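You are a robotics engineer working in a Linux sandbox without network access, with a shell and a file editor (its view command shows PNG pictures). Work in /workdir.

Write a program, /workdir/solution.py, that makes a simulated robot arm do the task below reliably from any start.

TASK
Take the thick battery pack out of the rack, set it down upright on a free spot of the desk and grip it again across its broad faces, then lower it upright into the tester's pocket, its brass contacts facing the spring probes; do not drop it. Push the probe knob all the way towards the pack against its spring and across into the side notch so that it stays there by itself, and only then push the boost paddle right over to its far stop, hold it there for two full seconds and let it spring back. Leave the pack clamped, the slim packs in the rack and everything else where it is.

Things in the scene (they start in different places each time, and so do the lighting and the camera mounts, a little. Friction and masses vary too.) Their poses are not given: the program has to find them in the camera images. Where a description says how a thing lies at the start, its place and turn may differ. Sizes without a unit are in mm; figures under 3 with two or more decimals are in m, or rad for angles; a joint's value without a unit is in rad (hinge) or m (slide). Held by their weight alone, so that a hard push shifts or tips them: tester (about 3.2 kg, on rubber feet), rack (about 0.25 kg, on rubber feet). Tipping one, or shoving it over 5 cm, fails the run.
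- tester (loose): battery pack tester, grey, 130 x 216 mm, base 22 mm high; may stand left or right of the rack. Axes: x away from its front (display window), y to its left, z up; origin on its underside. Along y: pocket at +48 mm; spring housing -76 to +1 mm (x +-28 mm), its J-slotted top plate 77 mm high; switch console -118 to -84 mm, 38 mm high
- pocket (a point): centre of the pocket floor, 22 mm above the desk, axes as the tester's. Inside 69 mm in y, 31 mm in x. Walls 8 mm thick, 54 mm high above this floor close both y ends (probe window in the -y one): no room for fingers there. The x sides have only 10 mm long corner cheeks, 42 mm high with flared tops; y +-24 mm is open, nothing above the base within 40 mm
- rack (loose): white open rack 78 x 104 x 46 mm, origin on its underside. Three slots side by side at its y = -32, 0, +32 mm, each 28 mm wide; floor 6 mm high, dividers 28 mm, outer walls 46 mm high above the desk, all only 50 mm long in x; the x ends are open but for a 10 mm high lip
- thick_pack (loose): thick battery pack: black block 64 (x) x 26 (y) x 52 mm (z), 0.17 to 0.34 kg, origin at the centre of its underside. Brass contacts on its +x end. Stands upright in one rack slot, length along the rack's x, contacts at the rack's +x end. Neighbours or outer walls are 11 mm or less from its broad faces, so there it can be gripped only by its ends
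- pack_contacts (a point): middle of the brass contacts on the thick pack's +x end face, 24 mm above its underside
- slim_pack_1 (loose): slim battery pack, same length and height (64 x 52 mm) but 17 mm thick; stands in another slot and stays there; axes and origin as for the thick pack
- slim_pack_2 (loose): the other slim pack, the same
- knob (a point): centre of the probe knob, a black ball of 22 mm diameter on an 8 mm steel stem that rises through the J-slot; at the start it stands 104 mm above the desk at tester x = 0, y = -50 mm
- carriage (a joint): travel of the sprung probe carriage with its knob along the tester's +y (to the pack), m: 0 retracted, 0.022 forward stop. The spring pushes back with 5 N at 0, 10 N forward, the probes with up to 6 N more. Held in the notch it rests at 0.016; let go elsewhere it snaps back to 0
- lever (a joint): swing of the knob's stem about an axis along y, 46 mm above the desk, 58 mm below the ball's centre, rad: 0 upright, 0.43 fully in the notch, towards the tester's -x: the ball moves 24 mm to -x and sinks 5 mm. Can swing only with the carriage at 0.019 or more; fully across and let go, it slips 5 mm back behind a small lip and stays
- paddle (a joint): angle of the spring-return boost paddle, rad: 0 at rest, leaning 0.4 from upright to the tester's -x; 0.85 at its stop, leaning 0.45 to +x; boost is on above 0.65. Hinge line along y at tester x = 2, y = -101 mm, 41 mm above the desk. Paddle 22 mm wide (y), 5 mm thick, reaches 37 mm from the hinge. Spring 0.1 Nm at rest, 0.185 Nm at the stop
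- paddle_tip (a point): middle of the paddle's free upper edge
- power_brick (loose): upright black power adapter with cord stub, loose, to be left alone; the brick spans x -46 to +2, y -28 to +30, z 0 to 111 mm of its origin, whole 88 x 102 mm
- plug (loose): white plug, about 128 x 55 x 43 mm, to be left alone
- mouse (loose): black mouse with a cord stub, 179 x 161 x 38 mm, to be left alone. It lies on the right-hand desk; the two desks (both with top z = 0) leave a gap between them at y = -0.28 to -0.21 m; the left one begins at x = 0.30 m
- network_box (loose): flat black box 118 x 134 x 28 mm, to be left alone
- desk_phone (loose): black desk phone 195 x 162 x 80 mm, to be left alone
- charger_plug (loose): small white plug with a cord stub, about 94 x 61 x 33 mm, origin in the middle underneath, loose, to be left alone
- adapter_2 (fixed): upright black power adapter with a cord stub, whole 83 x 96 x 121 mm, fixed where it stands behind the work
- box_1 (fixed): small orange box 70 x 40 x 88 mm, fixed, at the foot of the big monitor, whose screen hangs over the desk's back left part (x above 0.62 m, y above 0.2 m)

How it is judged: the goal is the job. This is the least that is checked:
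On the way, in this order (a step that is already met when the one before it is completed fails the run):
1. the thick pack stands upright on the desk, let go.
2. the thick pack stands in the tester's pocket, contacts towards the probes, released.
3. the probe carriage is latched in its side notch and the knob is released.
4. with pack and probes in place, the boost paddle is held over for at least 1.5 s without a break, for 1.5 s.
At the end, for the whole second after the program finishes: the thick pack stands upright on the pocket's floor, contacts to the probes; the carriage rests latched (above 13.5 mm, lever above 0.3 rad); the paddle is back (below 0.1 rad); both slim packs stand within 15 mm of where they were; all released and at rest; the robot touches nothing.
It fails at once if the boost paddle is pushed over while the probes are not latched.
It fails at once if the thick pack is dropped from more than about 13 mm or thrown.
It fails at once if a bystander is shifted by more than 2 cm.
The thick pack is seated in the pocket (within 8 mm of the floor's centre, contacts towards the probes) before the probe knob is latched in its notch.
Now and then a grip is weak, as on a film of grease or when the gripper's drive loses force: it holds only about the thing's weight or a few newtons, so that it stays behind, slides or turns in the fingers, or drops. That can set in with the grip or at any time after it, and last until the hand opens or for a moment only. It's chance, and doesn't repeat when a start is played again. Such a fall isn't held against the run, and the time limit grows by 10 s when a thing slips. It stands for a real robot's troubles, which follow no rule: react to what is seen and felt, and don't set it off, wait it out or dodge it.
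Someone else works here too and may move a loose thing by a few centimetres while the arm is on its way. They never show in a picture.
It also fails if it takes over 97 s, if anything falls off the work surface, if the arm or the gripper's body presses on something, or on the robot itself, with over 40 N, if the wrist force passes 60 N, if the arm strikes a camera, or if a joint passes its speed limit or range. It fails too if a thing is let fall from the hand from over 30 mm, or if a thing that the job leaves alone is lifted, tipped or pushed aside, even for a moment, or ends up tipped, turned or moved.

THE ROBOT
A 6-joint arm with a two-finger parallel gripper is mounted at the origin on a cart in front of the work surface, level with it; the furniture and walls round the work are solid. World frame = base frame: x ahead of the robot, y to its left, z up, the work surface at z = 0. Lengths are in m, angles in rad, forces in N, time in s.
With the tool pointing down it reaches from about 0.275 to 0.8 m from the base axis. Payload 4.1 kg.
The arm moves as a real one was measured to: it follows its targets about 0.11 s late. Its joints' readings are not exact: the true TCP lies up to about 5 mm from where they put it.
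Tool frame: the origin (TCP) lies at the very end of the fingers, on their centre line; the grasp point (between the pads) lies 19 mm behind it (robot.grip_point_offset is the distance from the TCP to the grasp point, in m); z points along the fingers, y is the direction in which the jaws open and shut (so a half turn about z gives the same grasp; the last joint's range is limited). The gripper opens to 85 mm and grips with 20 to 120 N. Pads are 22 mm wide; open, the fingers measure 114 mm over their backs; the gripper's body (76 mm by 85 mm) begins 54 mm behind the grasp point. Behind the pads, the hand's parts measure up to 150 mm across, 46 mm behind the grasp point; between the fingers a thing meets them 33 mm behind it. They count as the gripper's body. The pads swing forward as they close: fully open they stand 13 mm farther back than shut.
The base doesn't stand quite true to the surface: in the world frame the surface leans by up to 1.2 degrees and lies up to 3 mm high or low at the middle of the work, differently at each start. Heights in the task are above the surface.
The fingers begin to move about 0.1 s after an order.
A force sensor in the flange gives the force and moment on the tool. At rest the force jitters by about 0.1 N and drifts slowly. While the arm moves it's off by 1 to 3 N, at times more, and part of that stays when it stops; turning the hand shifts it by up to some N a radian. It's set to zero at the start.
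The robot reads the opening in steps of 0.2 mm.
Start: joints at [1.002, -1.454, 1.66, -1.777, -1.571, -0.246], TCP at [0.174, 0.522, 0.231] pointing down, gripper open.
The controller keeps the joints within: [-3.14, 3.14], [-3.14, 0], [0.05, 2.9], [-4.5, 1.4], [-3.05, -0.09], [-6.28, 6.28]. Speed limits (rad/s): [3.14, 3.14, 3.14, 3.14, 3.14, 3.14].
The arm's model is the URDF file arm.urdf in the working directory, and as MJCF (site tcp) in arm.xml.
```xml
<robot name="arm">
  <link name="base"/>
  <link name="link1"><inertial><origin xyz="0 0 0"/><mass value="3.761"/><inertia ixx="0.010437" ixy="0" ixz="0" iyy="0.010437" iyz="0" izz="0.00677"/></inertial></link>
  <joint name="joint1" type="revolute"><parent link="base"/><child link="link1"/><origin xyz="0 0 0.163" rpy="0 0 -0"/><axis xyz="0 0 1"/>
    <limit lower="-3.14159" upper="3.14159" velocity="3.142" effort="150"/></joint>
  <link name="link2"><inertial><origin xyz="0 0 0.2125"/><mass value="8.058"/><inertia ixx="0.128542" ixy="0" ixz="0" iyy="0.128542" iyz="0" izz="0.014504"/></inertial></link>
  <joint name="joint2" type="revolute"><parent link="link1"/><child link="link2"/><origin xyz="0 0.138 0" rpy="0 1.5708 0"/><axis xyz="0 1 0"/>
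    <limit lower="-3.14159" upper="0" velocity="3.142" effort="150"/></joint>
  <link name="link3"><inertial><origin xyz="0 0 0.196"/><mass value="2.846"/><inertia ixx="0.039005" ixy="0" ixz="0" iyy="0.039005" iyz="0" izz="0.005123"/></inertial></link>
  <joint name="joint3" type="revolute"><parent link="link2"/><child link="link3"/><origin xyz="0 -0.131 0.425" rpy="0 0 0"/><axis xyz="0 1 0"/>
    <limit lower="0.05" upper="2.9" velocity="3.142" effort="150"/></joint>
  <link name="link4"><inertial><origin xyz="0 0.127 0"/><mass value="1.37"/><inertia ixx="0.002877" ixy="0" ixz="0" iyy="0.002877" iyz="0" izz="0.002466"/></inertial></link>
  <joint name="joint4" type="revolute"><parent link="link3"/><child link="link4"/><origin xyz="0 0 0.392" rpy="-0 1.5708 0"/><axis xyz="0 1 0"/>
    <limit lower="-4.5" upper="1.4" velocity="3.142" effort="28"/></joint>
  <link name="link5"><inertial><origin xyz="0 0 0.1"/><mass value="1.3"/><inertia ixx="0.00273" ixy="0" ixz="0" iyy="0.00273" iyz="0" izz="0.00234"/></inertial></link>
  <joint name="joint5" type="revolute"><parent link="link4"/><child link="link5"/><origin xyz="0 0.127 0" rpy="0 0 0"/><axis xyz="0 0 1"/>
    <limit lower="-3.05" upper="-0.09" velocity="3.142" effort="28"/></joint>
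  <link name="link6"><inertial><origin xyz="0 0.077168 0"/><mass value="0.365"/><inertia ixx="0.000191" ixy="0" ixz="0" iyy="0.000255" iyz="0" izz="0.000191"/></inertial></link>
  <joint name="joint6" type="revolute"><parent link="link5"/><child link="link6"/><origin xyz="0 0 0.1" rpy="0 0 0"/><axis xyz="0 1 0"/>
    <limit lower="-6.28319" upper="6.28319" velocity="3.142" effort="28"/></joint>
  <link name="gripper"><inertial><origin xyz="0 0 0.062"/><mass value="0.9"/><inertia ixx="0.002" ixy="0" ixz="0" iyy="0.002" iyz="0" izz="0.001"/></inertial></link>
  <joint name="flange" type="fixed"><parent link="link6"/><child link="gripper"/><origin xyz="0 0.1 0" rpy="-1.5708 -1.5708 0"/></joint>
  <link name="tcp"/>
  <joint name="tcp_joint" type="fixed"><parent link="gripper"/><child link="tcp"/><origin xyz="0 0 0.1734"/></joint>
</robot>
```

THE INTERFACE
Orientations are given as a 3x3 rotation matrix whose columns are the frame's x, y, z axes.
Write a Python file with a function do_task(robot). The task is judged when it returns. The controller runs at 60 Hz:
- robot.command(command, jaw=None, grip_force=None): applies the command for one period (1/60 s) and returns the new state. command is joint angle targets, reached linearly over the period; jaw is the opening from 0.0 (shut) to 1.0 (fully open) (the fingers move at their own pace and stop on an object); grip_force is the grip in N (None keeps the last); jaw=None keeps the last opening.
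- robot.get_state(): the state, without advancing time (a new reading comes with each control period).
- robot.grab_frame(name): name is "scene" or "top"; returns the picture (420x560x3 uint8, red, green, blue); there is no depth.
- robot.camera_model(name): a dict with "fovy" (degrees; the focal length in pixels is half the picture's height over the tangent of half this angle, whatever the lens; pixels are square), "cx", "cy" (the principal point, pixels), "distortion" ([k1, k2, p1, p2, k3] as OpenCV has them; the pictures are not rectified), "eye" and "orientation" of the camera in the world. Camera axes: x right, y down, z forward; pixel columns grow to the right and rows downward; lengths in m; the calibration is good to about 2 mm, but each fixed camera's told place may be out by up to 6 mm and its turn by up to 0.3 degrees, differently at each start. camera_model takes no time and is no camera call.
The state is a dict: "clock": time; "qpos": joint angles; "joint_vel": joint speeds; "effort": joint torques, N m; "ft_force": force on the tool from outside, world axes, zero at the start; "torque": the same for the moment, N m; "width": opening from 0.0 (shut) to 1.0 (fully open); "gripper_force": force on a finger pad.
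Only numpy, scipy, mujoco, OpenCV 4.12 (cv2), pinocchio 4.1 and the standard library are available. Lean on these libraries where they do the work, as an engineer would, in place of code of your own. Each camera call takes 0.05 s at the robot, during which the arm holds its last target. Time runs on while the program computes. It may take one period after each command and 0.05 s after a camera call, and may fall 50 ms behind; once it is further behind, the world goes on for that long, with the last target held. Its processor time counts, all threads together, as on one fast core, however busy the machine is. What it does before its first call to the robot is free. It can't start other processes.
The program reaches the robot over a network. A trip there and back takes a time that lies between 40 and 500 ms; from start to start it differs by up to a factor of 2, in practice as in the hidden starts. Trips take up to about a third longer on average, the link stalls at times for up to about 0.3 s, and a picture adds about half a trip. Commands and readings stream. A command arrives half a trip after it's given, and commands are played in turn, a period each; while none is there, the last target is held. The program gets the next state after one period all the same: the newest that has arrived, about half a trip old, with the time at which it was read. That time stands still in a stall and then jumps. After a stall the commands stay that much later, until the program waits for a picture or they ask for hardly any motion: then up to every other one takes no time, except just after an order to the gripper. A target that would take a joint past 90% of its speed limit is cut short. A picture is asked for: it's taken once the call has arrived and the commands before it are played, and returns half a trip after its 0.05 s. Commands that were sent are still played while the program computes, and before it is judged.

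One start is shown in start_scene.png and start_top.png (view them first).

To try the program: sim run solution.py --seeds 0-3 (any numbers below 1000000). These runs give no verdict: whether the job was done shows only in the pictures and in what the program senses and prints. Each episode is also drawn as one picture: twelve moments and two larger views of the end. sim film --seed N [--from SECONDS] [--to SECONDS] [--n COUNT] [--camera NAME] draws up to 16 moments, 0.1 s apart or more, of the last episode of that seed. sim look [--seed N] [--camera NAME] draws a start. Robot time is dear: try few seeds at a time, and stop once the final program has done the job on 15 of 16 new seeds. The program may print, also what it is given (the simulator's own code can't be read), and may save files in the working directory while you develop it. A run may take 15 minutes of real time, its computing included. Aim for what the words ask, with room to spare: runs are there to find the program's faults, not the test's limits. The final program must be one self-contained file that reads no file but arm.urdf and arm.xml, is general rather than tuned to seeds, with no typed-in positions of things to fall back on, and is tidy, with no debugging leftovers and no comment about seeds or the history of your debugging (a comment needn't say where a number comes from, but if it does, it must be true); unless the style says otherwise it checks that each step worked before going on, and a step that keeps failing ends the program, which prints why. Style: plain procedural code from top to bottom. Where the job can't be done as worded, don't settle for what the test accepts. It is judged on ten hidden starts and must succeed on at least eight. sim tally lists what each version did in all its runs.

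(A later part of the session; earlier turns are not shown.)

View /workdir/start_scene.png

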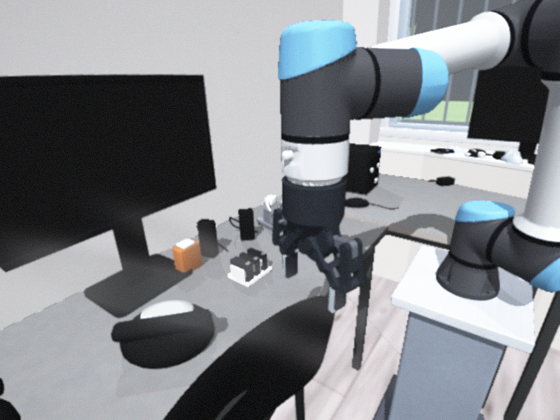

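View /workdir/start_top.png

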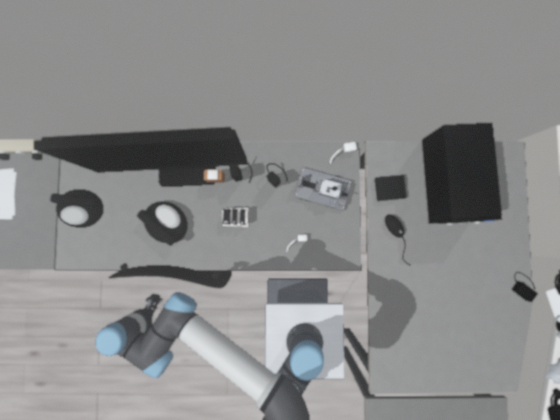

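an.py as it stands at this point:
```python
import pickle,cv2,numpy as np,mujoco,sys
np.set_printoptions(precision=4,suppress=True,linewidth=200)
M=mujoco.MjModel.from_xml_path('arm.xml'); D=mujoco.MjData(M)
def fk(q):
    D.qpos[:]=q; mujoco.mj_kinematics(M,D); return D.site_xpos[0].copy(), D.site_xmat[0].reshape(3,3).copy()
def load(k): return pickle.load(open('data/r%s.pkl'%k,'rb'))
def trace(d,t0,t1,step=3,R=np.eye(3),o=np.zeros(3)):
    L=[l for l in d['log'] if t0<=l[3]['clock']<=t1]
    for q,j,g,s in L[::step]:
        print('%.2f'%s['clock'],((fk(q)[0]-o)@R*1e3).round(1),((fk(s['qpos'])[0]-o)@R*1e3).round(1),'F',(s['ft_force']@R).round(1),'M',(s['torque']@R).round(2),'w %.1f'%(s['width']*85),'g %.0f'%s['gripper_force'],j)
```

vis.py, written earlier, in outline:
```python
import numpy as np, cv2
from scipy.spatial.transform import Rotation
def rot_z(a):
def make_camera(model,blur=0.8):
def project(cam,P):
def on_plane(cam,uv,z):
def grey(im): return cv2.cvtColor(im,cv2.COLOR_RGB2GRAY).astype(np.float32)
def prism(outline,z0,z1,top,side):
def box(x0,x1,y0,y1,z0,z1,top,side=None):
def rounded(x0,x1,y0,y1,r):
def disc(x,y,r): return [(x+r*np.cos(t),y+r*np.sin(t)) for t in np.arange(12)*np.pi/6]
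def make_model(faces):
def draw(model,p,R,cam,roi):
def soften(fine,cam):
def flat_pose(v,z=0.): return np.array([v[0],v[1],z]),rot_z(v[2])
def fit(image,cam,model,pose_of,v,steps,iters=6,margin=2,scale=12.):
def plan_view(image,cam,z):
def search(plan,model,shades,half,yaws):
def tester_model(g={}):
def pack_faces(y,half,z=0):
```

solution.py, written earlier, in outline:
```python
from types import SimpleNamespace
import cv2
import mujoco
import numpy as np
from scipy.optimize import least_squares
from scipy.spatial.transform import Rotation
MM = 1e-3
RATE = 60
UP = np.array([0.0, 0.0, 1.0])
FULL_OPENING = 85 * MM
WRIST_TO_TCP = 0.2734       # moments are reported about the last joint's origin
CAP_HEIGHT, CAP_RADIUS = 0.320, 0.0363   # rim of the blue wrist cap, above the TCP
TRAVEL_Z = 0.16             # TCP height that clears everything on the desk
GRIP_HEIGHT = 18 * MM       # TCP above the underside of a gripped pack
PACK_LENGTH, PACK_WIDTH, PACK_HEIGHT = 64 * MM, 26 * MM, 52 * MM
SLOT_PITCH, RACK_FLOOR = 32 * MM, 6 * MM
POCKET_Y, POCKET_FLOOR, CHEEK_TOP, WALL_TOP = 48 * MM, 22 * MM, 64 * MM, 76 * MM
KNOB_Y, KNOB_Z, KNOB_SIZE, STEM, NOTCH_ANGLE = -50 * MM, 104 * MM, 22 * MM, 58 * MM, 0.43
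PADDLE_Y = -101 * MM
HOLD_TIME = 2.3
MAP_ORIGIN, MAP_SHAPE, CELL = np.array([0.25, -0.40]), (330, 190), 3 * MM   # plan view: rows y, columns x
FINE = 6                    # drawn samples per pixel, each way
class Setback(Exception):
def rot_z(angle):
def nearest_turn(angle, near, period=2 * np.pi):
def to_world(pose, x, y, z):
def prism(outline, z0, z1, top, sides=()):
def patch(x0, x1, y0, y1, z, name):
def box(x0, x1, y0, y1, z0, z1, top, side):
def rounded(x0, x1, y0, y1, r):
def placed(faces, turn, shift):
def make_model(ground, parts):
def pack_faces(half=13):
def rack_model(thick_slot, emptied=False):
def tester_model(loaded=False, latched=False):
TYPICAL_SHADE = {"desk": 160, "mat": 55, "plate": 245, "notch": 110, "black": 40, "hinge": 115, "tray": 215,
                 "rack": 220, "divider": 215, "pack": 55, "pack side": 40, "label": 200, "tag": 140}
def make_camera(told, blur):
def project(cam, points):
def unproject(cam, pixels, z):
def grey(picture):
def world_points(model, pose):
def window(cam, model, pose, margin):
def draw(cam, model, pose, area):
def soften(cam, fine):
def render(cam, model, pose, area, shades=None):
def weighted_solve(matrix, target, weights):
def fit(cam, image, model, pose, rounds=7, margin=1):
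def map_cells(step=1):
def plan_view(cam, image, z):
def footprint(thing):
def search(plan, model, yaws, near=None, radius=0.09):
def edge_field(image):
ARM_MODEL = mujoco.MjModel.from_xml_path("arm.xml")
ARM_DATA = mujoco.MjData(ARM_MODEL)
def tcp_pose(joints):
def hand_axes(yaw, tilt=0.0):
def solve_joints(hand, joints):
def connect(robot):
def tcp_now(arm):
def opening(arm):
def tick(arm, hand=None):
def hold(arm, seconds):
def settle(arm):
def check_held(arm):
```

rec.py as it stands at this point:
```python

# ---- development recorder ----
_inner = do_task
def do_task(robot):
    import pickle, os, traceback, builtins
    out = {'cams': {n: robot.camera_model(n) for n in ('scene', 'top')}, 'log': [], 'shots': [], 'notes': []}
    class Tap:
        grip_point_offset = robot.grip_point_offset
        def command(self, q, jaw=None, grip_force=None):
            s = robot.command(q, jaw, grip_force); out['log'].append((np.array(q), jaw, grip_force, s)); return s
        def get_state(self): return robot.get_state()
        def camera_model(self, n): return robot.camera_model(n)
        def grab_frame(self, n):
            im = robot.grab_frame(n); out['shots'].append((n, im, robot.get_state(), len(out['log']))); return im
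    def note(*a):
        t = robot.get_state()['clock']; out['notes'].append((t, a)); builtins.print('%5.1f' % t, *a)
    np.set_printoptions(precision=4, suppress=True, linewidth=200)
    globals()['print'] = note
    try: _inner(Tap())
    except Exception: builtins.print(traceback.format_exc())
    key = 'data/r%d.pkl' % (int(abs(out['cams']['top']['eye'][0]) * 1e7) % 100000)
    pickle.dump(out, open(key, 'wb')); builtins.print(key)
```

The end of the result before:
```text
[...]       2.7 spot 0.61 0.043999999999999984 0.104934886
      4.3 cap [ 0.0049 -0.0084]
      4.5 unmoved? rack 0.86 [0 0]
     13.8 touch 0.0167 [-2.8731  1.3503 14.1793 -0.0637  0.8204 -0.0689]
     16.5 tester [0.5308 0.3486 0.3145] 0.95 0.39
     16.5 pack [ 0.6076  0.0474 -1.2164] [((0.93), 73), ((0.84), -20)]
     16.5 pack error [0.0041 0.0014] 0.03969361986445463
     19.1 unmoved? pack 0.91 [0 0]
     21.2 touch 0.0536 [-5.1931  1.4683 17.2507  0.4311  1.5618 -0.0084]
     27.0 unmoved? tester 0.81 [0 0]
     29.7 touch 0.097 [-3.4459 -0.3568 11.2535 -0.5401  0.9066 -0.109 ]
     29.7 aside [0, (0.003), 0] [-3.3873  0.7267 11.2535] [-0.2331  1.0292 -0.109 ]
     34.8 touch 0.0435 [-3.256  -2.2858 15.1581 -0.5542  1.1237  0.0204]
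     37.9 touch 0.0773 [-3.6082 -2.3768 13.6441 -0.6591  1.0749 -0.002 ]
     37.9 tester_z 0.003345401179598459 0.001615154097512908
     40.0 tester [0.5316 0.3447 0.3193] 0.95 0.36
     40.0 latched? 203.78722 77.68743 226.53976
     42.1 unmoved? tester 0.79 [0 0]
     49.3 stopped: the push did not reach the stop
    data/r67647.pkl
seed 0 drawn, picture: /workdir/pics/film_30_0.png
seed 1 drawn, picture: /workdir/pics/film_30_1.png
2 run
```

```bash
cd /workdir; python -c "
from an import *
from vis import *
d=load(67647); R=rot_z(.3193); o=np.array([.5316,.3447,0])
trace(d,43.5,50.5,4,R,o)
print(); trace(d,7.0,13.8,8)
" | cut -c1-150
```

View /workdir/pics/film_30_1.png

```text
Traceback (most recent call last):
  File "<string>", line 4, in <module>
    d=load(67647); R=rot_z(.3193); o=np.array([.5316,.3447,0])
  File "/workdir/an.py", line 6, in load
    def load(k): return pickle.load(open('data/r%s.pkl'%k,'rb'))
                        ~~~~~~~~~~~^^^^^^^^^^^^^^^^^^^^^^^^^^^^^
ModuleNotFoundError: No module named 'program'
```

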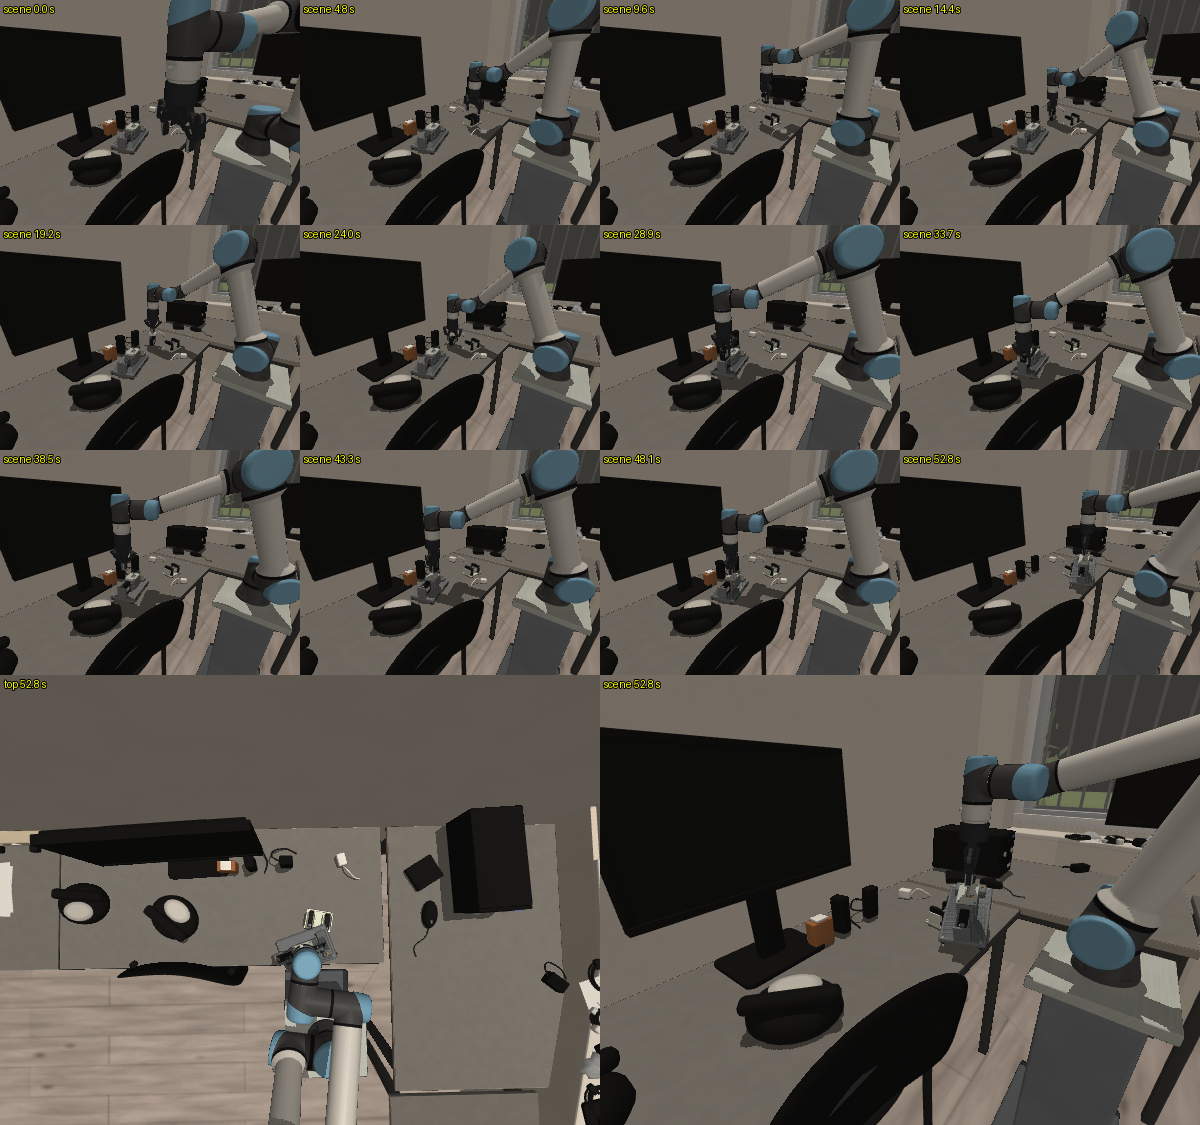

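```bash
cd /workdir; sed -i "s/out\['notes'\].append((t, a))/out['notes'].append((t, ' '.join(map(str, a))))/" rec.py; echo "class Setback(Exception): pass" > program.py; python -c "
from an import *
from vis import *
d=load(67647); R=rot_z(.3193); o=np.array([.5316,.3447,0])
trace(d,43.5,49.5,4,R,o)
print(); trace(d,6.6,9,6)
" | cut -c1-150; rm program.py
```

```text
43.51 [ -0.  -48.   99.1] [ -0.  -48.1 103.5] F [-4.9  1.3  0.7] M [-0.    0.01 -0.01] w 48.0 g 0 0.5647058823529412
43.58 [ -0.  -48.   97.4] [  0.  -48.1 101.9] F [-5.1  0.6  0.2] M [ 0.    0.02 -0.01] w 48.0 g 0 0.5647058823529412
43.64 [ -0.  -48.   95.8] [ -0.  -48.  100.2] F [-4.8  0.7  0.4] M [ 0.01  0.02 -0.01] w 48.0 g 0 0.5647058823529412
43.71 [ -0.  -48.   95.3] [ -0.  -48.   98.6] F [-5.1  0.4  0.4] M [ 0.01  0.02 -0.01] w 48.0 g 0 0.5647058823529412
43.77 [ -0.  -48.   95.3] [ -0.  -48.1  96.9] F [-5.   0.8  0.2] M [ 0.    0.02 -0.01] w 48.0 g 0 0.5647058823529412
43.84 [ -0.  -48.   95.3] [ -0.1 -48.   95.8] F [-4.7  1.2 -0.2] M [-0.    0.01 -0.01] w 48.0 g 0 0.5647058823529412
43.91 [ -0.  -48.   95.3] [ -0.1 -48.   95.4] F [-5.   0.4  0.3] M [-0.    0.02 -0.01] w 48.0 g 0 0.5647058823529412
43.98 [ -0.  -48.   95.3] [ -0.  -48.1  95.4] F [-4.9  0.3  0.4] M [ 0.    0.02 -0.01] w 48.0 g 0 0.5647058823529412
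44.04 [ -0.  -48.   95.3] [ -0.  -48.   95.3] F [-5.1  1.1  0.5] M [ 0.    0.01 -0.01] w 48.0 g 0 0.0
44.11 [ -0.  -48.   95.3] [ -0.  -48.1  95.3] F [-4.7  0.8  0.6] M [ 0.    0.01 -0.01] w 48.0 g 0 0.0
44.17 [ -0.  -48.   95.3] [ -0.  -48.1  95.4] F [-4.9  0.9  0.4] M [-0.    0.02 -0.01] w 48.0 g 0 0.0
44.24 [ -0.  -48.   95.3] [ -0.  -48.1  95.4] F [-4.8  0.6  0.7] M [-0.    0.01 -0.02] w 43.3 g 0 0.0
44.31 [ -0.  -48.   95.3] [ -0.  -48.   95.4] F [-4.8  0.5  0.4] M [-0.    0.01 -0.01] w 33.6 g 0 0.0
44.38 [ -0.  -48.   95.3] [ -0.  -48.1  95.3] F [-4.9  0.3  0.5] M [ 0.06  0.01 -0.01] w 23.6 g 0 0.0
44.44 [ -0.  -48.   95.3] [  0.1 -47.6  95.6] F [-4.8  4.7  3. ] M [ 1.19  0.02 -0.02] w 19.2 g 39 0.0
44.51 [ -0.  -48.   95.3] [  0.1 -47.5  95.6] F [-4.8  5.   3.3] M [ 1.15  0.01 -0.02] w 19.2 g 39 0.0
44.58 [ -0.  -47.1  95.3] [  0.1 -47.5  95.6] F [-5.   4.6  2.8] M [ 1.13  0.01 -0.02] w 19.2 g 39 0.0
44.64 [ -0.  -46.   95.3] [  0.1 -47.5  95.6] F [-4.8  4.8  3.2] M [ 1.1   0.01 -0.02] w 19.2 g 39 0.0
44.71 [ -0.  -44.8  95.3] [  0.1 -47.2  95.6] F [-5.1  2.2  2.6] M [ 0.4   0.03 -0.01] w 19.2 g 39 0.0
44.77 [ -0.  -43.6  95.3] [  0.1 -46.7  95.6] F [-5.2 -2.3  2.5] M [-0.78  0.05 -0.01] w 19.2 g 39 0.0
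44.84 [ -0.  -42.4  95.3] [  0.2 -46.1  95.6] F [-4.8 -5.2  2.7] M [-1.57  0.05 -0.  ] w 19.2 g 39 0.0
44.91 [ -0.  -41.2  95.3] [  0.2 -45.1  95.7] F [-4.9 -5.6  3.2] M [-1.64  0.05 -0.01] w 19.2 g 39 0.0
44.98 [ -0.  -40.   95.3] [  0.2 -44.   95.6] F [-5.3 -6.   2.6] M [-1.72  0.05 -0.  ] w 19.2 g 39 0.0
45.04 [ -0.  -38.8  95.3] [  0.2 -42.8  95.6] F [-4.8 -5.8  2.8] M [-1.79  0.05  0.  ] w 19.2 g 39 0.0
45.11 [ -0.  -37.6  95.3] [  0.3 -41.7  95.6] F [-5.1 -6.2  3. ] M [-1.87  0.05 -0.01] w 19.2 g 39 0.0
45.17 [ -0.  -36.4  95.3] [  0.3 -40.5  95.6] F [-5.4 -6.3  3.6] M [-1.95  0.04 -0.01] w 19.2 g 39 0.0
45.24 [ -0.  -35.2  95.3] [  0.3 -39.4  95.7] F [-5.6 -6.2  3.2] M [-2.02  0.04 -0.01] w 19.2 g 39 0.0
45.31 [ -0.  -34.   95.3] [  0.3 -38.2  95.7] F [-5.  -7.2  3. ] M [-2.1   0.04 -0.01] w 19.2 g 39 0.0
45.38 [ -0.  -32.8  95.3] [  0.3 -37.   95.7] F [-4.8 -7.3  3.4] M [-2.18  0.03 -0.  ] w 19.2 g 39 0.0
45.44 [ -0.  -31.6  95.3] [  0.3 -35.9  95.6] F [-5.2 -7.7  3.7] M [-2.4   0.03 -0.  ] w 19.2 g 39 0.0
45.51 [ -0.  -31.   95.3] [  0.3 -34.8  95.7] F [-5.1 -8.4  3. ] M [-2.54  0.05 -0.  ] w 19.2 g 39 0.0
45.58 [ -0.  -31.   95.3] [  0.3 -33.6  95.7] F [-5.1 -9.3  3.5] M [-2.61  0.05 -0.01] w 19.2 g 39 0.0
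45.64 [ -0.  -31.   95.3] [  0.3 -32.7  95.7] F [-4.6 -9.6  2.9] M [-2.79  0.04  0.  ] w 19.2 g 39 0.0
45.71 [ -0.  -31.   95.3] [  0.3 -32.4  95.7] F [-4.8 -9.9  3.4] M [-2.83  0.05 -0.01] w 19.2 g 39 0.0
45.77 [ -0.  -30.9  95.3] [  0.3 -32.4  95.7] F [-5.2 -9.7  3.5] M [-2.85  0.06 -0.  ] w 19.2 g 39 0.0
45.84 [ -0.  -30.7  95.3] [  0.3 -32.4  95.7] F [ -5.5 -10.2   3.4] M [-2.84  0.05 -0.  ] w 19.2 g 39 0.0
45.91 [ -0.  -30.5  95.3] [  0.3 -32.3  95.7] F [ -5.1 -10.1   3.3] M [-2.87  0.06  0.  ] w 19.2 g 39 0.0
45.98 [ -0.  -30.3  95.3] [  0.3 -32.1  95.7] F [ -5.2 -10.    3.7] M [-2.9   0.05 -0.  ] w 19.2 g 39 0.0
46.04 [ -0.  -30.1  95.3] [  0.3 -31.9  95.7] F [ -5.1 -10.5   3.6] M [-2.93  0.07  0.  ] w 19.2 g 39 0.0
46.11 [ -0.  -29.9  95.3] [  0.3 -31.8  95.7] F [-5.3 -9.8  3.2] M [-2.96  0.05  0.01] w 19.2 g 39 0.0
46.17 [ -0.  -29.7  95.3] [  0.3 -31.6  95.7] F [ -5.6 -10.3   3.1] M [-2.99  0.05 -0.  ] w 19.2 g 39 0.0
46.24 [ -0.  -29.5  95.3] [  0.3 -31.4  95.7] F [ -5.5 -10.4   3.3] M [-3.02  0.06  0.  ] w 19.2 g 39 0.0
46.31 [ -0.  -29.3  95.3] [  0.3 -31.2  95.7] F [ -6.1 -10.7   3.5] M [-3.06  0.06 -0.01] w 19.2 g 39 0.0
46.38 [ -0.  -29.1  95.3] [  0.3 -31.   95.7] F [ -5.4 -10.7   3.4] M [-3.08  0.06 -0.01] w 19.2 g 39 0.0
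46.44 [ -0.  -28.9  95.3] [  0.3 -30.8  95.7] F [ -5.5 -10.6   3.3] M [-3.12  0.06 -0.  ] w 19.2 g 39 0.0
46.51 [ -0.  -28.7  95.3] [  0.4 -30.7  95.7] F [ -5.5 -11.    3.5] M [-3.15  0.05  0.  ] w 19.2 g 39 0.0
46.58 [ -0.  -28.5  95.3] [  0.3 -30.5  95.7] F [ -5.7 -11.5   3.6] M [-3.2   0.06 -0.01] w 19.2 g 39 0.0
46.64 [ -0.  -28.3  95.3] [  0.3 -30.3  95.7] F [ -5.6 -11.6   3.3] M [-3.23  0.06 -0.01] w 19.2 g 39 0.0
46.71 [ -0.  -28.1  95.3] [  0.3 -30.1  95.7] F [ -5.4 -11.6   3.3] M [-3.26  0.06 -0.01] w 19.2 g 39 0.0
46.77 [ -0.  -27.9  95.3] [  0.3 -29.9  95.7] F [ -5.4 -11.5   3.5] M [-3.29  0.05 -0.  ] w 19.2 g 39 0.0
46.84 [ -0.  -27.7  95.3] [  0.4 -29.7  95.7] F [ -5.1 -11.7   3.5] M [-3.32  0.06  0.  ] w 19.2 g 39 0.0
46.91 [ -0.  -27.5  95.3] [  0.4 -29.6  95.7] F [ -5.5 -11.7   3.6] M [-3.35  0.06 -0.  ] w 19.2 g 39 0.0
46.98 [ -0.  -27.3  95.3] [  0.4 -29.3  95.7] F [ -5.  -11.9   4. ] M [-3.39  0.06 -0.01] w 19.2 g 39 0.0
47.04 [ -0.  -27.1  95.3] [  0.4 -29.2  95.7] F [ -5.6 -11.7   3.5] M [-3.42  0.06 -0.  ] w 19.2 g 39 0.0
47.11 [ -0.  -26.9  95.3] [  0.4 -29.   95.7] F [ -4.9 -12.1   3.7] M [-3.46  0.06 -0.01] w 19.2 g 39 0.0
47.17 [ -0.  -26.7  95.3] [  0.4 -28.8  95.7] F [ -5.6 -11.9   3.5] M [-3.49  0.06 -0.  ] w 19.2 g 39 0.0
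47.24 [ -0.  -26.5  95.3] [  0.4 -28.6  95.7] F [ -5.1 -12.3   3.8] M [-3.52  0.06 -0.  ] w 19.2 g 39 0.0
47.31 [ -0.  -26.3  95.3] [  0.4 -28.4  95.7] F [ -5.2 -12.6   3.5] M [-3.55  0.06 -0.  ] w 19.2 g 39 0.0
47.38 [ -0.  -26.1  95.3] [  0.4 -28.3  95.7] F [ -5.3 -12.7   3.9] M [-3.59  0.06  0.  ] w 19.2 g 39 0.0
47.44 [ -0.  -25.9  95.3] [  0.4 -28.1  95.7] F [ -5.4 -12.6   3.8] M [-3.62  0.06  0.  ] w 19.2 g 39 0.0
47.51 [ -0.  -25.7  95.3] [  0.4 -27.9  95.7] F [ -5.1 -13.    3.8] M [-3.65  0.06 -0.01] w 19.2 g 39 0.0
47.58 [ -0.  -25.5  95.3] [  0.4 -27.7  95.7] F [ -5.4 -13.    3.8] M [-3.69  0.06 -0.  ] w 19.2 g 39 0.0
47.64 [ -0.  -25.3  95.3] [  0.4 -27.5  95.7] F [ -5.2 -13.1   3.7] M [-3.72  0.05  0.  ] w 19.2 g 39 0.0
47.71 [ -0.  -25.1  95.3] [  0.4 -27.3  95.7] F [ -5.1 -13.5   3.8] M [-3.75  0.06 -0.  ] w 19.2 g 39 0.0
47.77 [ -0.  -24.9  95.3] [  0.4 -27.1  95.7] F [ -5.3 -12.7   3.8] M [-3.79  0.05  0.  ] w 19.2 g 39 0.0
47.84 [ -0.  -24.7  95.3] [  0.4 -26.9  95.7] F [ -5.  -13.4   4. ] M [-3.82  0.05 -0.  ] w 19.2 g 39 0.0
47.91 [ -0.  -24.5  95.3] [  0.4 -26.8  95.7] F [ -5.2 -13.5   3.7] M [-3.85  0.06 -0.  ] w 19.2 g 39 0.0
47.98 [ -0.  -24.3  95.3] [  0.4 -26.6  95.7] F [ -5.  -13.5   3.9] M [-3.87  0.05 -0.  ] w 19.2 g 39 0.0
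48.04 [ -0.  -24.1  95.3] [  0.4 -26.4  95.7] F [ -4.5 -13.4   3.9] M [-3.92  0.06 -0.01] w 19.2 g 39 0.0
48.11 [ -0.  -23.9  95.3] [  0.4 -26.2  95.7] F [ -5.2 -14.    3.7] M [-3.94  0.06 -0.  ] w 19.2 g 39 0.0
48.17 [ -0.  -23.7  95.3] [  0.4 -26.   95.7] F [ -4.7 -14.    3.7] M [-3.98  0.06  0.  ] w 19.2 g 39 0.0
48.24 [ -0.  -23.5  95.3] [  0.4 -25.9  95.7] F [ -5.  -14.1   4.1] M [-4.01  0.05 -0.  ] w 19.2 g 39 0.0
48.31 [ -0.  -23.3  95.3] [  0.4 -25.7  95.7] F [ -5.3 -13.8   4.1] M [-4.04  0.06  0.  ] w 19.2 g 39 0.0
48.38 [ -0.  -23.1  95.3] [  0.4 -25.5  95.7] F [ -5.1 -14.4   4.1] M [-4.08  0.05  0.  ] w 19.2 g 39 0.0
48.44 [ -0.  -22.9  95.3] [  0.4 -25.3  95.7] F [ -5.2 -14.5   4.3] M [-4.12  0.06 -0.  ] w 19.2 g 39 0.0
48.51 [ -0.  -22.7  95.3] [  0.4 -25.1  95.8] F [ -4.8 -14.6   4.1] M [-4.15  0.06 -0.  ] w 19.2 g 39 0.0
48.58 [ -0.  -22.5  95.3] [  0.4 -24.9  95.7] F [ -4.7 -14.9   4. ] M [-4.18  0.06 -0.01] w 19.2 g 39 0.0
48.64 [ -0.  -22.3  95.3] [  0.4 -24.7  95.7] F [ -4.9 -15.2   3.8] M [-4.21  0.06  0.  ] w 19.2 g 39 0.0
48.71 [ -0.  -22.1  95.3] [  0.4 -24.5  95.7] F [ -4.8 -15.    4.2] M [-4.24  0.06  0.01] w 19.2 g 39 0.0
48.77 [ -0.  -21.9  95.3] [  0.4 -24.4  95.7] F [ -4.9 -14.9   4.1] M [-4.27  0.06 -0.  ] w 19.2 g 39 0.0
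48.84 [ -0.  -21.7  95.3] [  0.4 -24.2  95.7] F [ -5.1 -15.2   4.5] M [-4.31  0.06  0.  ] w 19.2 g 39 0.0
48.91 [ -0.  -21.5  95.3] [  0.4 -24.   95.7] F [ -4.7 -15.3   4.1] M [-4.34  0.06  0.  ] w 19.2 g 39 0.0
48.98 [ -0.  -21.3  95.3] [  0.4 -23.8  95.7] F [ -4.9 -15.3   4.5] M [-4.37  0.06  0.  ] w 19.2 g 39 0.0
49.04 [ -0.  -21.1  95.3] [  0.4 -23.6  95.7] F [ -4.9 -16.    4.4] M [-4.41  0.06 -0.  ] w 19.2 g 39 0.0
49.11 [ -0.  -21.   95.3] [  0.4 -23.4  95.7] F [ -5.2 -15.6   4.3] M [-4.44  0.05  0.  ] w 19.2 g 39 0.0
49.17 [ -0.  -21.   95.3] [  0.4 -23.2  95.7] F [ -4.8 -15.6   4.3] M [-4.46  0.06 -0.  ] w 19.2 g 39 0.0
49.24 [ -0.  -21.   95.3] [  0.4 -23.2  95.7] F [ -5.  -16.3   4.4] M [-4.64  0.06  0.  ] w 19.2 g 39 0.0
49.31 [ -0.  -21.   95.3] [  0.4 -23.2  95.7] F [ -5.  -16.6   4.2] M [-4.67  0.05  0.  ] w 19.2 g 39 0.0
49.38 [ -0.  -21.   97.2] [  0.4 -23.2  95.7] F [ -4.8 -16.5   4.4] M [-4.67  0.07  0.  ] w 19.2 g 39 0.0
49.44 [ -0.  -21.  106.6] [  0.5 -23.1  95.7] F [ -4.8 -16.4   3.9] M [-4.67  0.04  0.  ] w 19.2 g 39 0.0

6.60 [461.6  20.   35.9] [461.5  20.   36.1] F [1.1 1.  0. ] M [ 0.01 -0.01 -0.01] w 85.0 g 0 1.0
6.70 [461.6  20.   28.2] [461.6  20.   36. ] F [0.8 0.7 0.1] M [-0.   -0.01 -0.01] w 85.0 g 0 1.0
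6.80 [461.6  20.   24. ] [461.7  20.   34. ] F [0.6 1.1 0.2] M [ 0.01 -0.01 -0.02] w 85.0 g 0 1.0
6.90 [461.6  20.   24. ] [461.6  20.   27.2] F [ 0.7  0.6 -1.1] M [ 0. -0.  0.] w 85.0 g 0 1.0
7.00 [461.6  20.   24. ] [461.4  20.   24.5] F [1.  0.8 0.1] M [ 0.01 -0.01 -0.02] w 85.0 g 0 1.0
7.10 [461.6  20.   24. ] [461.5  20.   24.1] F [1.  0.5 0.1] M [ 0.   -0.02 -0.01] w 85.0 g 0 0.0
7.20 [461.6  20.   24. ] [461.6  20.   24. ] F [0.9 0.4 0.4] M [ 0.   -0.02 -0.  ] w 85.0 g 0 0.0
7.30 [461.6  20.   24. ] [461.6  20.   24. ] F [ 0.9  0.5 -0. ] M [ 0.01 -0.01 -0.01] w 78.5 g 0 0.0
7.40 [461.6  20.   24. ] [461.6  20.   24. ] F [1.2 0.6 0.3] M [ 0.   -0.02 -0.01] w 64.8 g 0 0.0
7.50 [461.6  20.   24. ] [461.8  20.   24.3] F [-0.5  1.1  7.6] M [ 0.12  0.59 -0.01] w 63.2 g 42 0.0
7.60 [461.6  20.   24.2] [461.8  20.   24.3] F [-0.3  1.   7.4] M [ 0.11  0.57 -0.01] w 63.2 g 42 0.0
7.70 [461.6  20.   26.1] [461.8  20.   24.3] F [0.  0.6 6.5] M [ 0.09  0.46 -0.01] w 63.2 g 42 0.0
7.80 [461.6  20.   31.1] [461.5  20.   24.6] F [ 0.2  0.5 -2. ] M [ 0.01  0.02 -0.01] w 63.2 g 44 0.0
7.90 [461.6  20.   39. ] [461.3  20.1  27.1] F [ 0.6  0.5 -2.9] M [-0.   -0.   -0.01] w 63.2 g 44 0.0
8.00 [461.6  20.   48.7] [461.3  20.1  32.6] F [ 0.5  1.  -2.5] M [-0.   -0.   -0.02] w 63.2 g 44 0.0
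8.10 [461.6  20.   58.5] [461.3  20.1  40.8] F [ 0.2  0.8 -2.5] M [ 0.01 -0.   -0.01] w 63.2 g 44 0.0
8.20 [461.6  20.   66.8] [461.4  20.1  50.4] F [ 0.9  1.7 -3.3] M [ 0.  0. -0.] w 63.2 g 44 0.0
8.30 [461.6  20.   72.3] [461.5  20.   59.8] F [ 0.1  1.1 -1.7] M [ 0.    0.   -0.01] w 63.2 g 44 0.0
8.40 [461.6  20.   74.7] [461.5  20.   67.5] F [ 1.1  0.7 -2. ] M [ 0.    0.   -0.01] w 63.2 g 44 0.0
8.50 [461.6  20.   75. ] [461.5  20.   72.3] F [ 1.1  0.8 -2.2] M [ 0. -0.  0.] w 63.2 g 44 0.0
8.60 [461.6  20.   82.4] [461.5  20.1  74.4] F [ 0.4  1.2 -2.7] M [ 0. -0.  0.] w 63.2 g 44 0.0
8.70 [461.6  20.  107. ] [461.2  20.1  76.2] F [ 0.5  0.7 -4.6] M [ 0.   -0.   -0.01] w 63.2 g 44 0.0
8.80 [461.6  20.  137.8] [461.   20.1  88.2] F [ 0.7  0.2 -5.4] M [ 0.01  0.01 -0.  ] w 63.2 g 44 0.0
8.90 [461.6  20.  157. ] [461.5  20.  113.6] F [-0.  -0.1 -4.3] M [-0.  0.  0.] w 63.2 g 44 0.0
9.00 [461.6  20.  160. ] [462.   19.9 140.8] F [ 0.6  0.1 -1.2] M [-0.01 -0.01 -0.01] w 63.2 g 44 0.0
```

```bash
cd /workdir; cat >> an.py <<'E'
import types
sys.modules['program']=types.SimpleNamespace(Setback=Exception)
E
cat > t5.py <<'E'
import solution as S
from an import *
rows=[]
for k,pose,off in((67647,[0.6076,0.0474,-1.2164],[.0049,-.0084]),(43397,[0.5166,0.3949,1.2472],[-.0023,-.0037])):
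    d=load(k); cam=S.make_camera(d['cams']['top'],1.); cam.eye[:2]+=off; cs=S.make_camera(d['cams']['scene'],.7)
    im=[x for x in d['shots'] if x[0]=='top'][2][1]; g=S.grey(im); ims=[x for x in d['shots'] if x[0]=='scene'][2][1]
    m=S.make_model([],[S.pack_faces()]); f=S.fit(cam,g,m,pose,margin=2); a=S.window(cam,m,f.pose,8); print(f.pose,f.shade)
    syn=S.render(cam,m,f.pose,a,np.clip(list(f.shade.values()),0,255)); b=S.window(cs,m,f.pose,8)
    rows.append(np.hstack([cv2.resize(x,(450,400),interpolation=cv2.INTER_NEAREST) for x in(g[a],syn,S.grey(ims)[b])]))
cv2.imwrite('t.png',np.vstack(rows).astype(np.uint8))
d=load(67647); trace(d,12.9,15,3,S.rot_z(-1.256))
E
python t5.py
```

View /workdir/t.png

```text
[ 0.6076  0.0475 -1.2159] {'desk': np.float64(166.1989858540397), 'label': np.float64(137.12816867326794), 'pack': np.float64(65.07967038064646), 'pack side': np.float64(-25.164850779097208), 'tag': np.float64(139.04899358108295)}
[0.5165 0.395  1.2478] {'desk': np.float64(162.33663830423117), 'label': np.float64(32.71913671276198), 'pack': np.float64(75.79513611592125), 'pack side': np.float64(26.72777096474006), 'tag': np.float64(156.56650282492862)}
12.90 [147.  593.6  20.7] [146.9 593.5  22.2] F [-1.1 -4.5 -2. ] M [-0.03  0.   -0.01] w 63.2 g 44 0.0
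12.95 [147.  593.6  20.2] [146.9 593.5  21.7] F [-1.2 -5.1 -1.5] M [-0.02 -0.   -0.02] w 63.2 g 44 0.0
13.00 [147.  593.6  19.7] [147.  593.5  21.2] F [-0.4 -5.1 -2. ] M [-0.03  0.   -0.01] w 63.2 g 44 0.0
13.05 [147.  593.6  19.2] [147.  593.5  20.7] F [-0.9 -5.4 -1.8] M [-0.02  0.   -0.01] w 63.2 g 44 0.0
13.10 [147.  593.6  18.7] [147.  593.5  20.2] F [-0.8 -5.1 -2.1] M [-0.02  0.   -0.01] w 63.2 g 44 0.0
13.15 [147.  593.6  18.2] [146.9 593.5  19.7] F [-0.9 -5.3 -2. ] M [-0.02 -0.   -0.01] w 63.2 g 44 0.0
13.20 [147.  593.6  17.7] [146.9 593.5  19.2] F [-0.6 -5.5 -1.8] M [-0.03  0.   -0.02] w 63.2 g 44 0.0
13.25 [147.  593.6  17.2] [147.  593.5  18.7] F [-1.  -4.8 -2. ] M [-0.01  0.   -0.  ] w 63.2 g 44 0.0
13.30 [147.  593.6  16.7] [147.  593.5  18.2] F [-1.3 -5.  -1.8] M [-0.03  0.   -0.01] w 63.2 g 44 0.0
13.35 [147.  593.6  16.2] [146.9 593.5  17.7] F [-0.9 -4.6 -2. ] M [-0.02  0.   -0.01] w 63.2 g 44 0.0
13.40 [147.  593.6  15.7] [147.  593.5  17.2] F [-0.7 -5.1 -1.9] M [-0.02 -0.01 -0.02] w 63.2 g 44 0.0
13.45 [147.  593.6  15.2] [147.  593.5  16.7] F [-1.2 -5.2  2. ] M [-0.08  0.13 -0.01] w 63.2 g 45 0.0
13.50 [147.  593.6  16.7] [147.  593.7  16.6] F [-2.4 -6.8  7.9] M [-0.6   0.16 -0.06] w 63.2 g 45 0.0
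13.55 [147.  593.6  16.7] [147.1 593.9  16.5] F [-3.  -7.2 12.8] M [-0.87  0.22 -0.09] w 63.2 g 46 0.0
13.60 [147.  593.6  16.7] [147.2 594.1  16.5] F [-2.5 -7.2 12.1] M [-0.86  0.12 -0.09] w 63.2 g 46 0.0
13.65 [147.  593.6  16.7] [147.2 593.9  16.7] F [-0.3 -4.4  2.5] M [ 0.01 -0.28  0.01] w 63.2 g 45 0.0
13.70 [147.  593.6  16.7] [147.1 593.8  16.7] F [-0.5 -4.5  0.4] M [ 0.12 -0.19  0.01] w 63.2 g 45 0.0
13.75 [147.  593.6  16.7] [147.1 593.8  16.7] F [-0.5 -4.4  0.6] M [ 0.11 -0.17  0.01] w 63.2 g 45 0.0
13.80 [147.  593.6  16.7] [147.1 593.8  16.8] F [-0.7 -4.2  0.6] M [ 0.12 -0.18  0.01] w 63.2 g 45 1.0
13.85 [147.  593.6  16.7] [147.1 593.7  16.7] F [-0.7 -4.3  0.2] M [ 0.12 -0.17  0.02] w 63.2 g 45 1.0
13.90 [147.  593.6  16.7] [147.1 593.7  16.8] F [-0.8 -4.2  0.4] M [ 0.13 -0.18  0.02] w 63.2 g 45 1.0
13.95 [147.  593.6  16.7] [147.1 593.7  16.7] F [-1.1 -4.9  0.1] M [-0.01  0.03 -0.01] w 65.6 g 0 1.0
14.00 [147.  593.6  16.7] [147.  593.6  16.7] F [-0.9 -4.6  0.3] M [-0.02  0.   -0.01] w 72.4 g 0 1.0
14.05 [147.  593.6  16.7] [147.  593.6  16.7] F [-1.1 -4.6  0.1] M [-0.02 -0.   -0.01] w 79.0 g 0 1.0
14.10 [147.  593.6  16.7] [147.  593.7  16.7] F [-1.3 -5.1  0.4] M [-0.02 -0.   -0.01] w 84.5 g 0 1.0
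14.15 [147.  593.6  18. ] [147.  593.7  16.7] F [-0.9 -4.7  0.1] M [-0.02  0.   -0.  ] w 85.0 g 0 1.0
14.20 [147.  593.6  22.9] [147.  593.7  16.7] F [-1.1 -4.7  0.1] M [-0.02  0.   -0.01] w 85.0 g 0 1.0
14.25 [147.  593.6  32.5] [147.  593.6  16.8] F [-1.  -4.9  0.2] M [-0.01 -0.   -0.01] w 85.0 g 0 1.0
14.30 [147.  593.6  46.7] [147.  593.5  17.8] F [-0.8 -4.9 -1.1] M [-0.02 -0.   -0.01] w 85.0 g 0 1.0
14.35 [147.  593.6  64.7] [146.9 593.3  21.2] F [-0.6 -5.2 -1.6] M [-0.03 -0.   -0.01] w 85.0 g 0 1.0
14.40 [147.  593.6  84.9] [146.8 593.2  28.4] F [-1.2 -5.  -1.7] M [-0.04  0.01 -0.01] w 85.0 g 0 1.0
14.45 [147.  593.6 105.4] [146.9 593.2  39.8] F [-2.5 -6.  -2.6] M [-0.03  0.01 -0.  ] w 85.0 g 0 1.0
14.50 [147.  593.6 124.3] [147.  593.4  55.1] F [-2.7 -5.3 -3.5] M [-0.03  0.01 -0.01] w 85.0 g 0 1.0
14.55 [147.  593.6 139.9] [147.1 593.7  73.3] F [-1.7 -5.4 -1.2] M [-0.02  0.   -0.01] w 85.0 g 0 1.0
14.60 [147.  593.6 151.1] [147.2 594.   92.8] F [-1.2 -4.  -0.9] M [-0.01 -0.01  0.  ] w 85.0 g 0 1.0
14.65 [147.  593.6 157.5] [147.3 594.2 111.9] F [ 0.  -5.1  1. ] M [-0.02 -0.   -0.01] w 85.0 g 0 1.0
14.70 [147.  593.6 159.8] [147.4 594.4 128.9] F [-0.4 -4.1  1.4] M [-0.03  0.   -0.01] w 85.0 g 0 1.0
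14.75 [147.  593.6 160. ] [147.4 594.4 142.3] F [-0.4 -4.6  1.2] M [-0.03  0.   -0.  ] w 85.0 g 0 1.0
14.80 [146.7 593.3 160. ] [147.3 594.3 151.6] F [-0.6 -4.6  1.8] M [-0.03  0.   -0.01] w 85.0 g 0 1.0
14.85 [145.4 591.7 160.2] [147.3 594.2 156.7] F [-1.2 -5.1  2.1] M [-0.03 -0.   -0.01] w 85.0 g 0 1.0
14.90 [142.6 588.3 160.4] [147.2 594.  158.9] F [-0.9 -5.   0.4] M [-0.02 -0.01 -0.  ] w 85.0 g 0 1.0
14.95 [137.9 582.7 160.9] [146.8 593.4 159.7] F [-0.5 -5.  -0.1] M [ 0.02 -0.04 -0.01] w 85.0 g 0 1.0
15.00 [131.2 574.7 161.5] [145.8 592.1 159.9] F [ 0.5 -4.1  0.2] M [ 0.07 -0.08 -0.01] w 85.0 g 0 1.0
```

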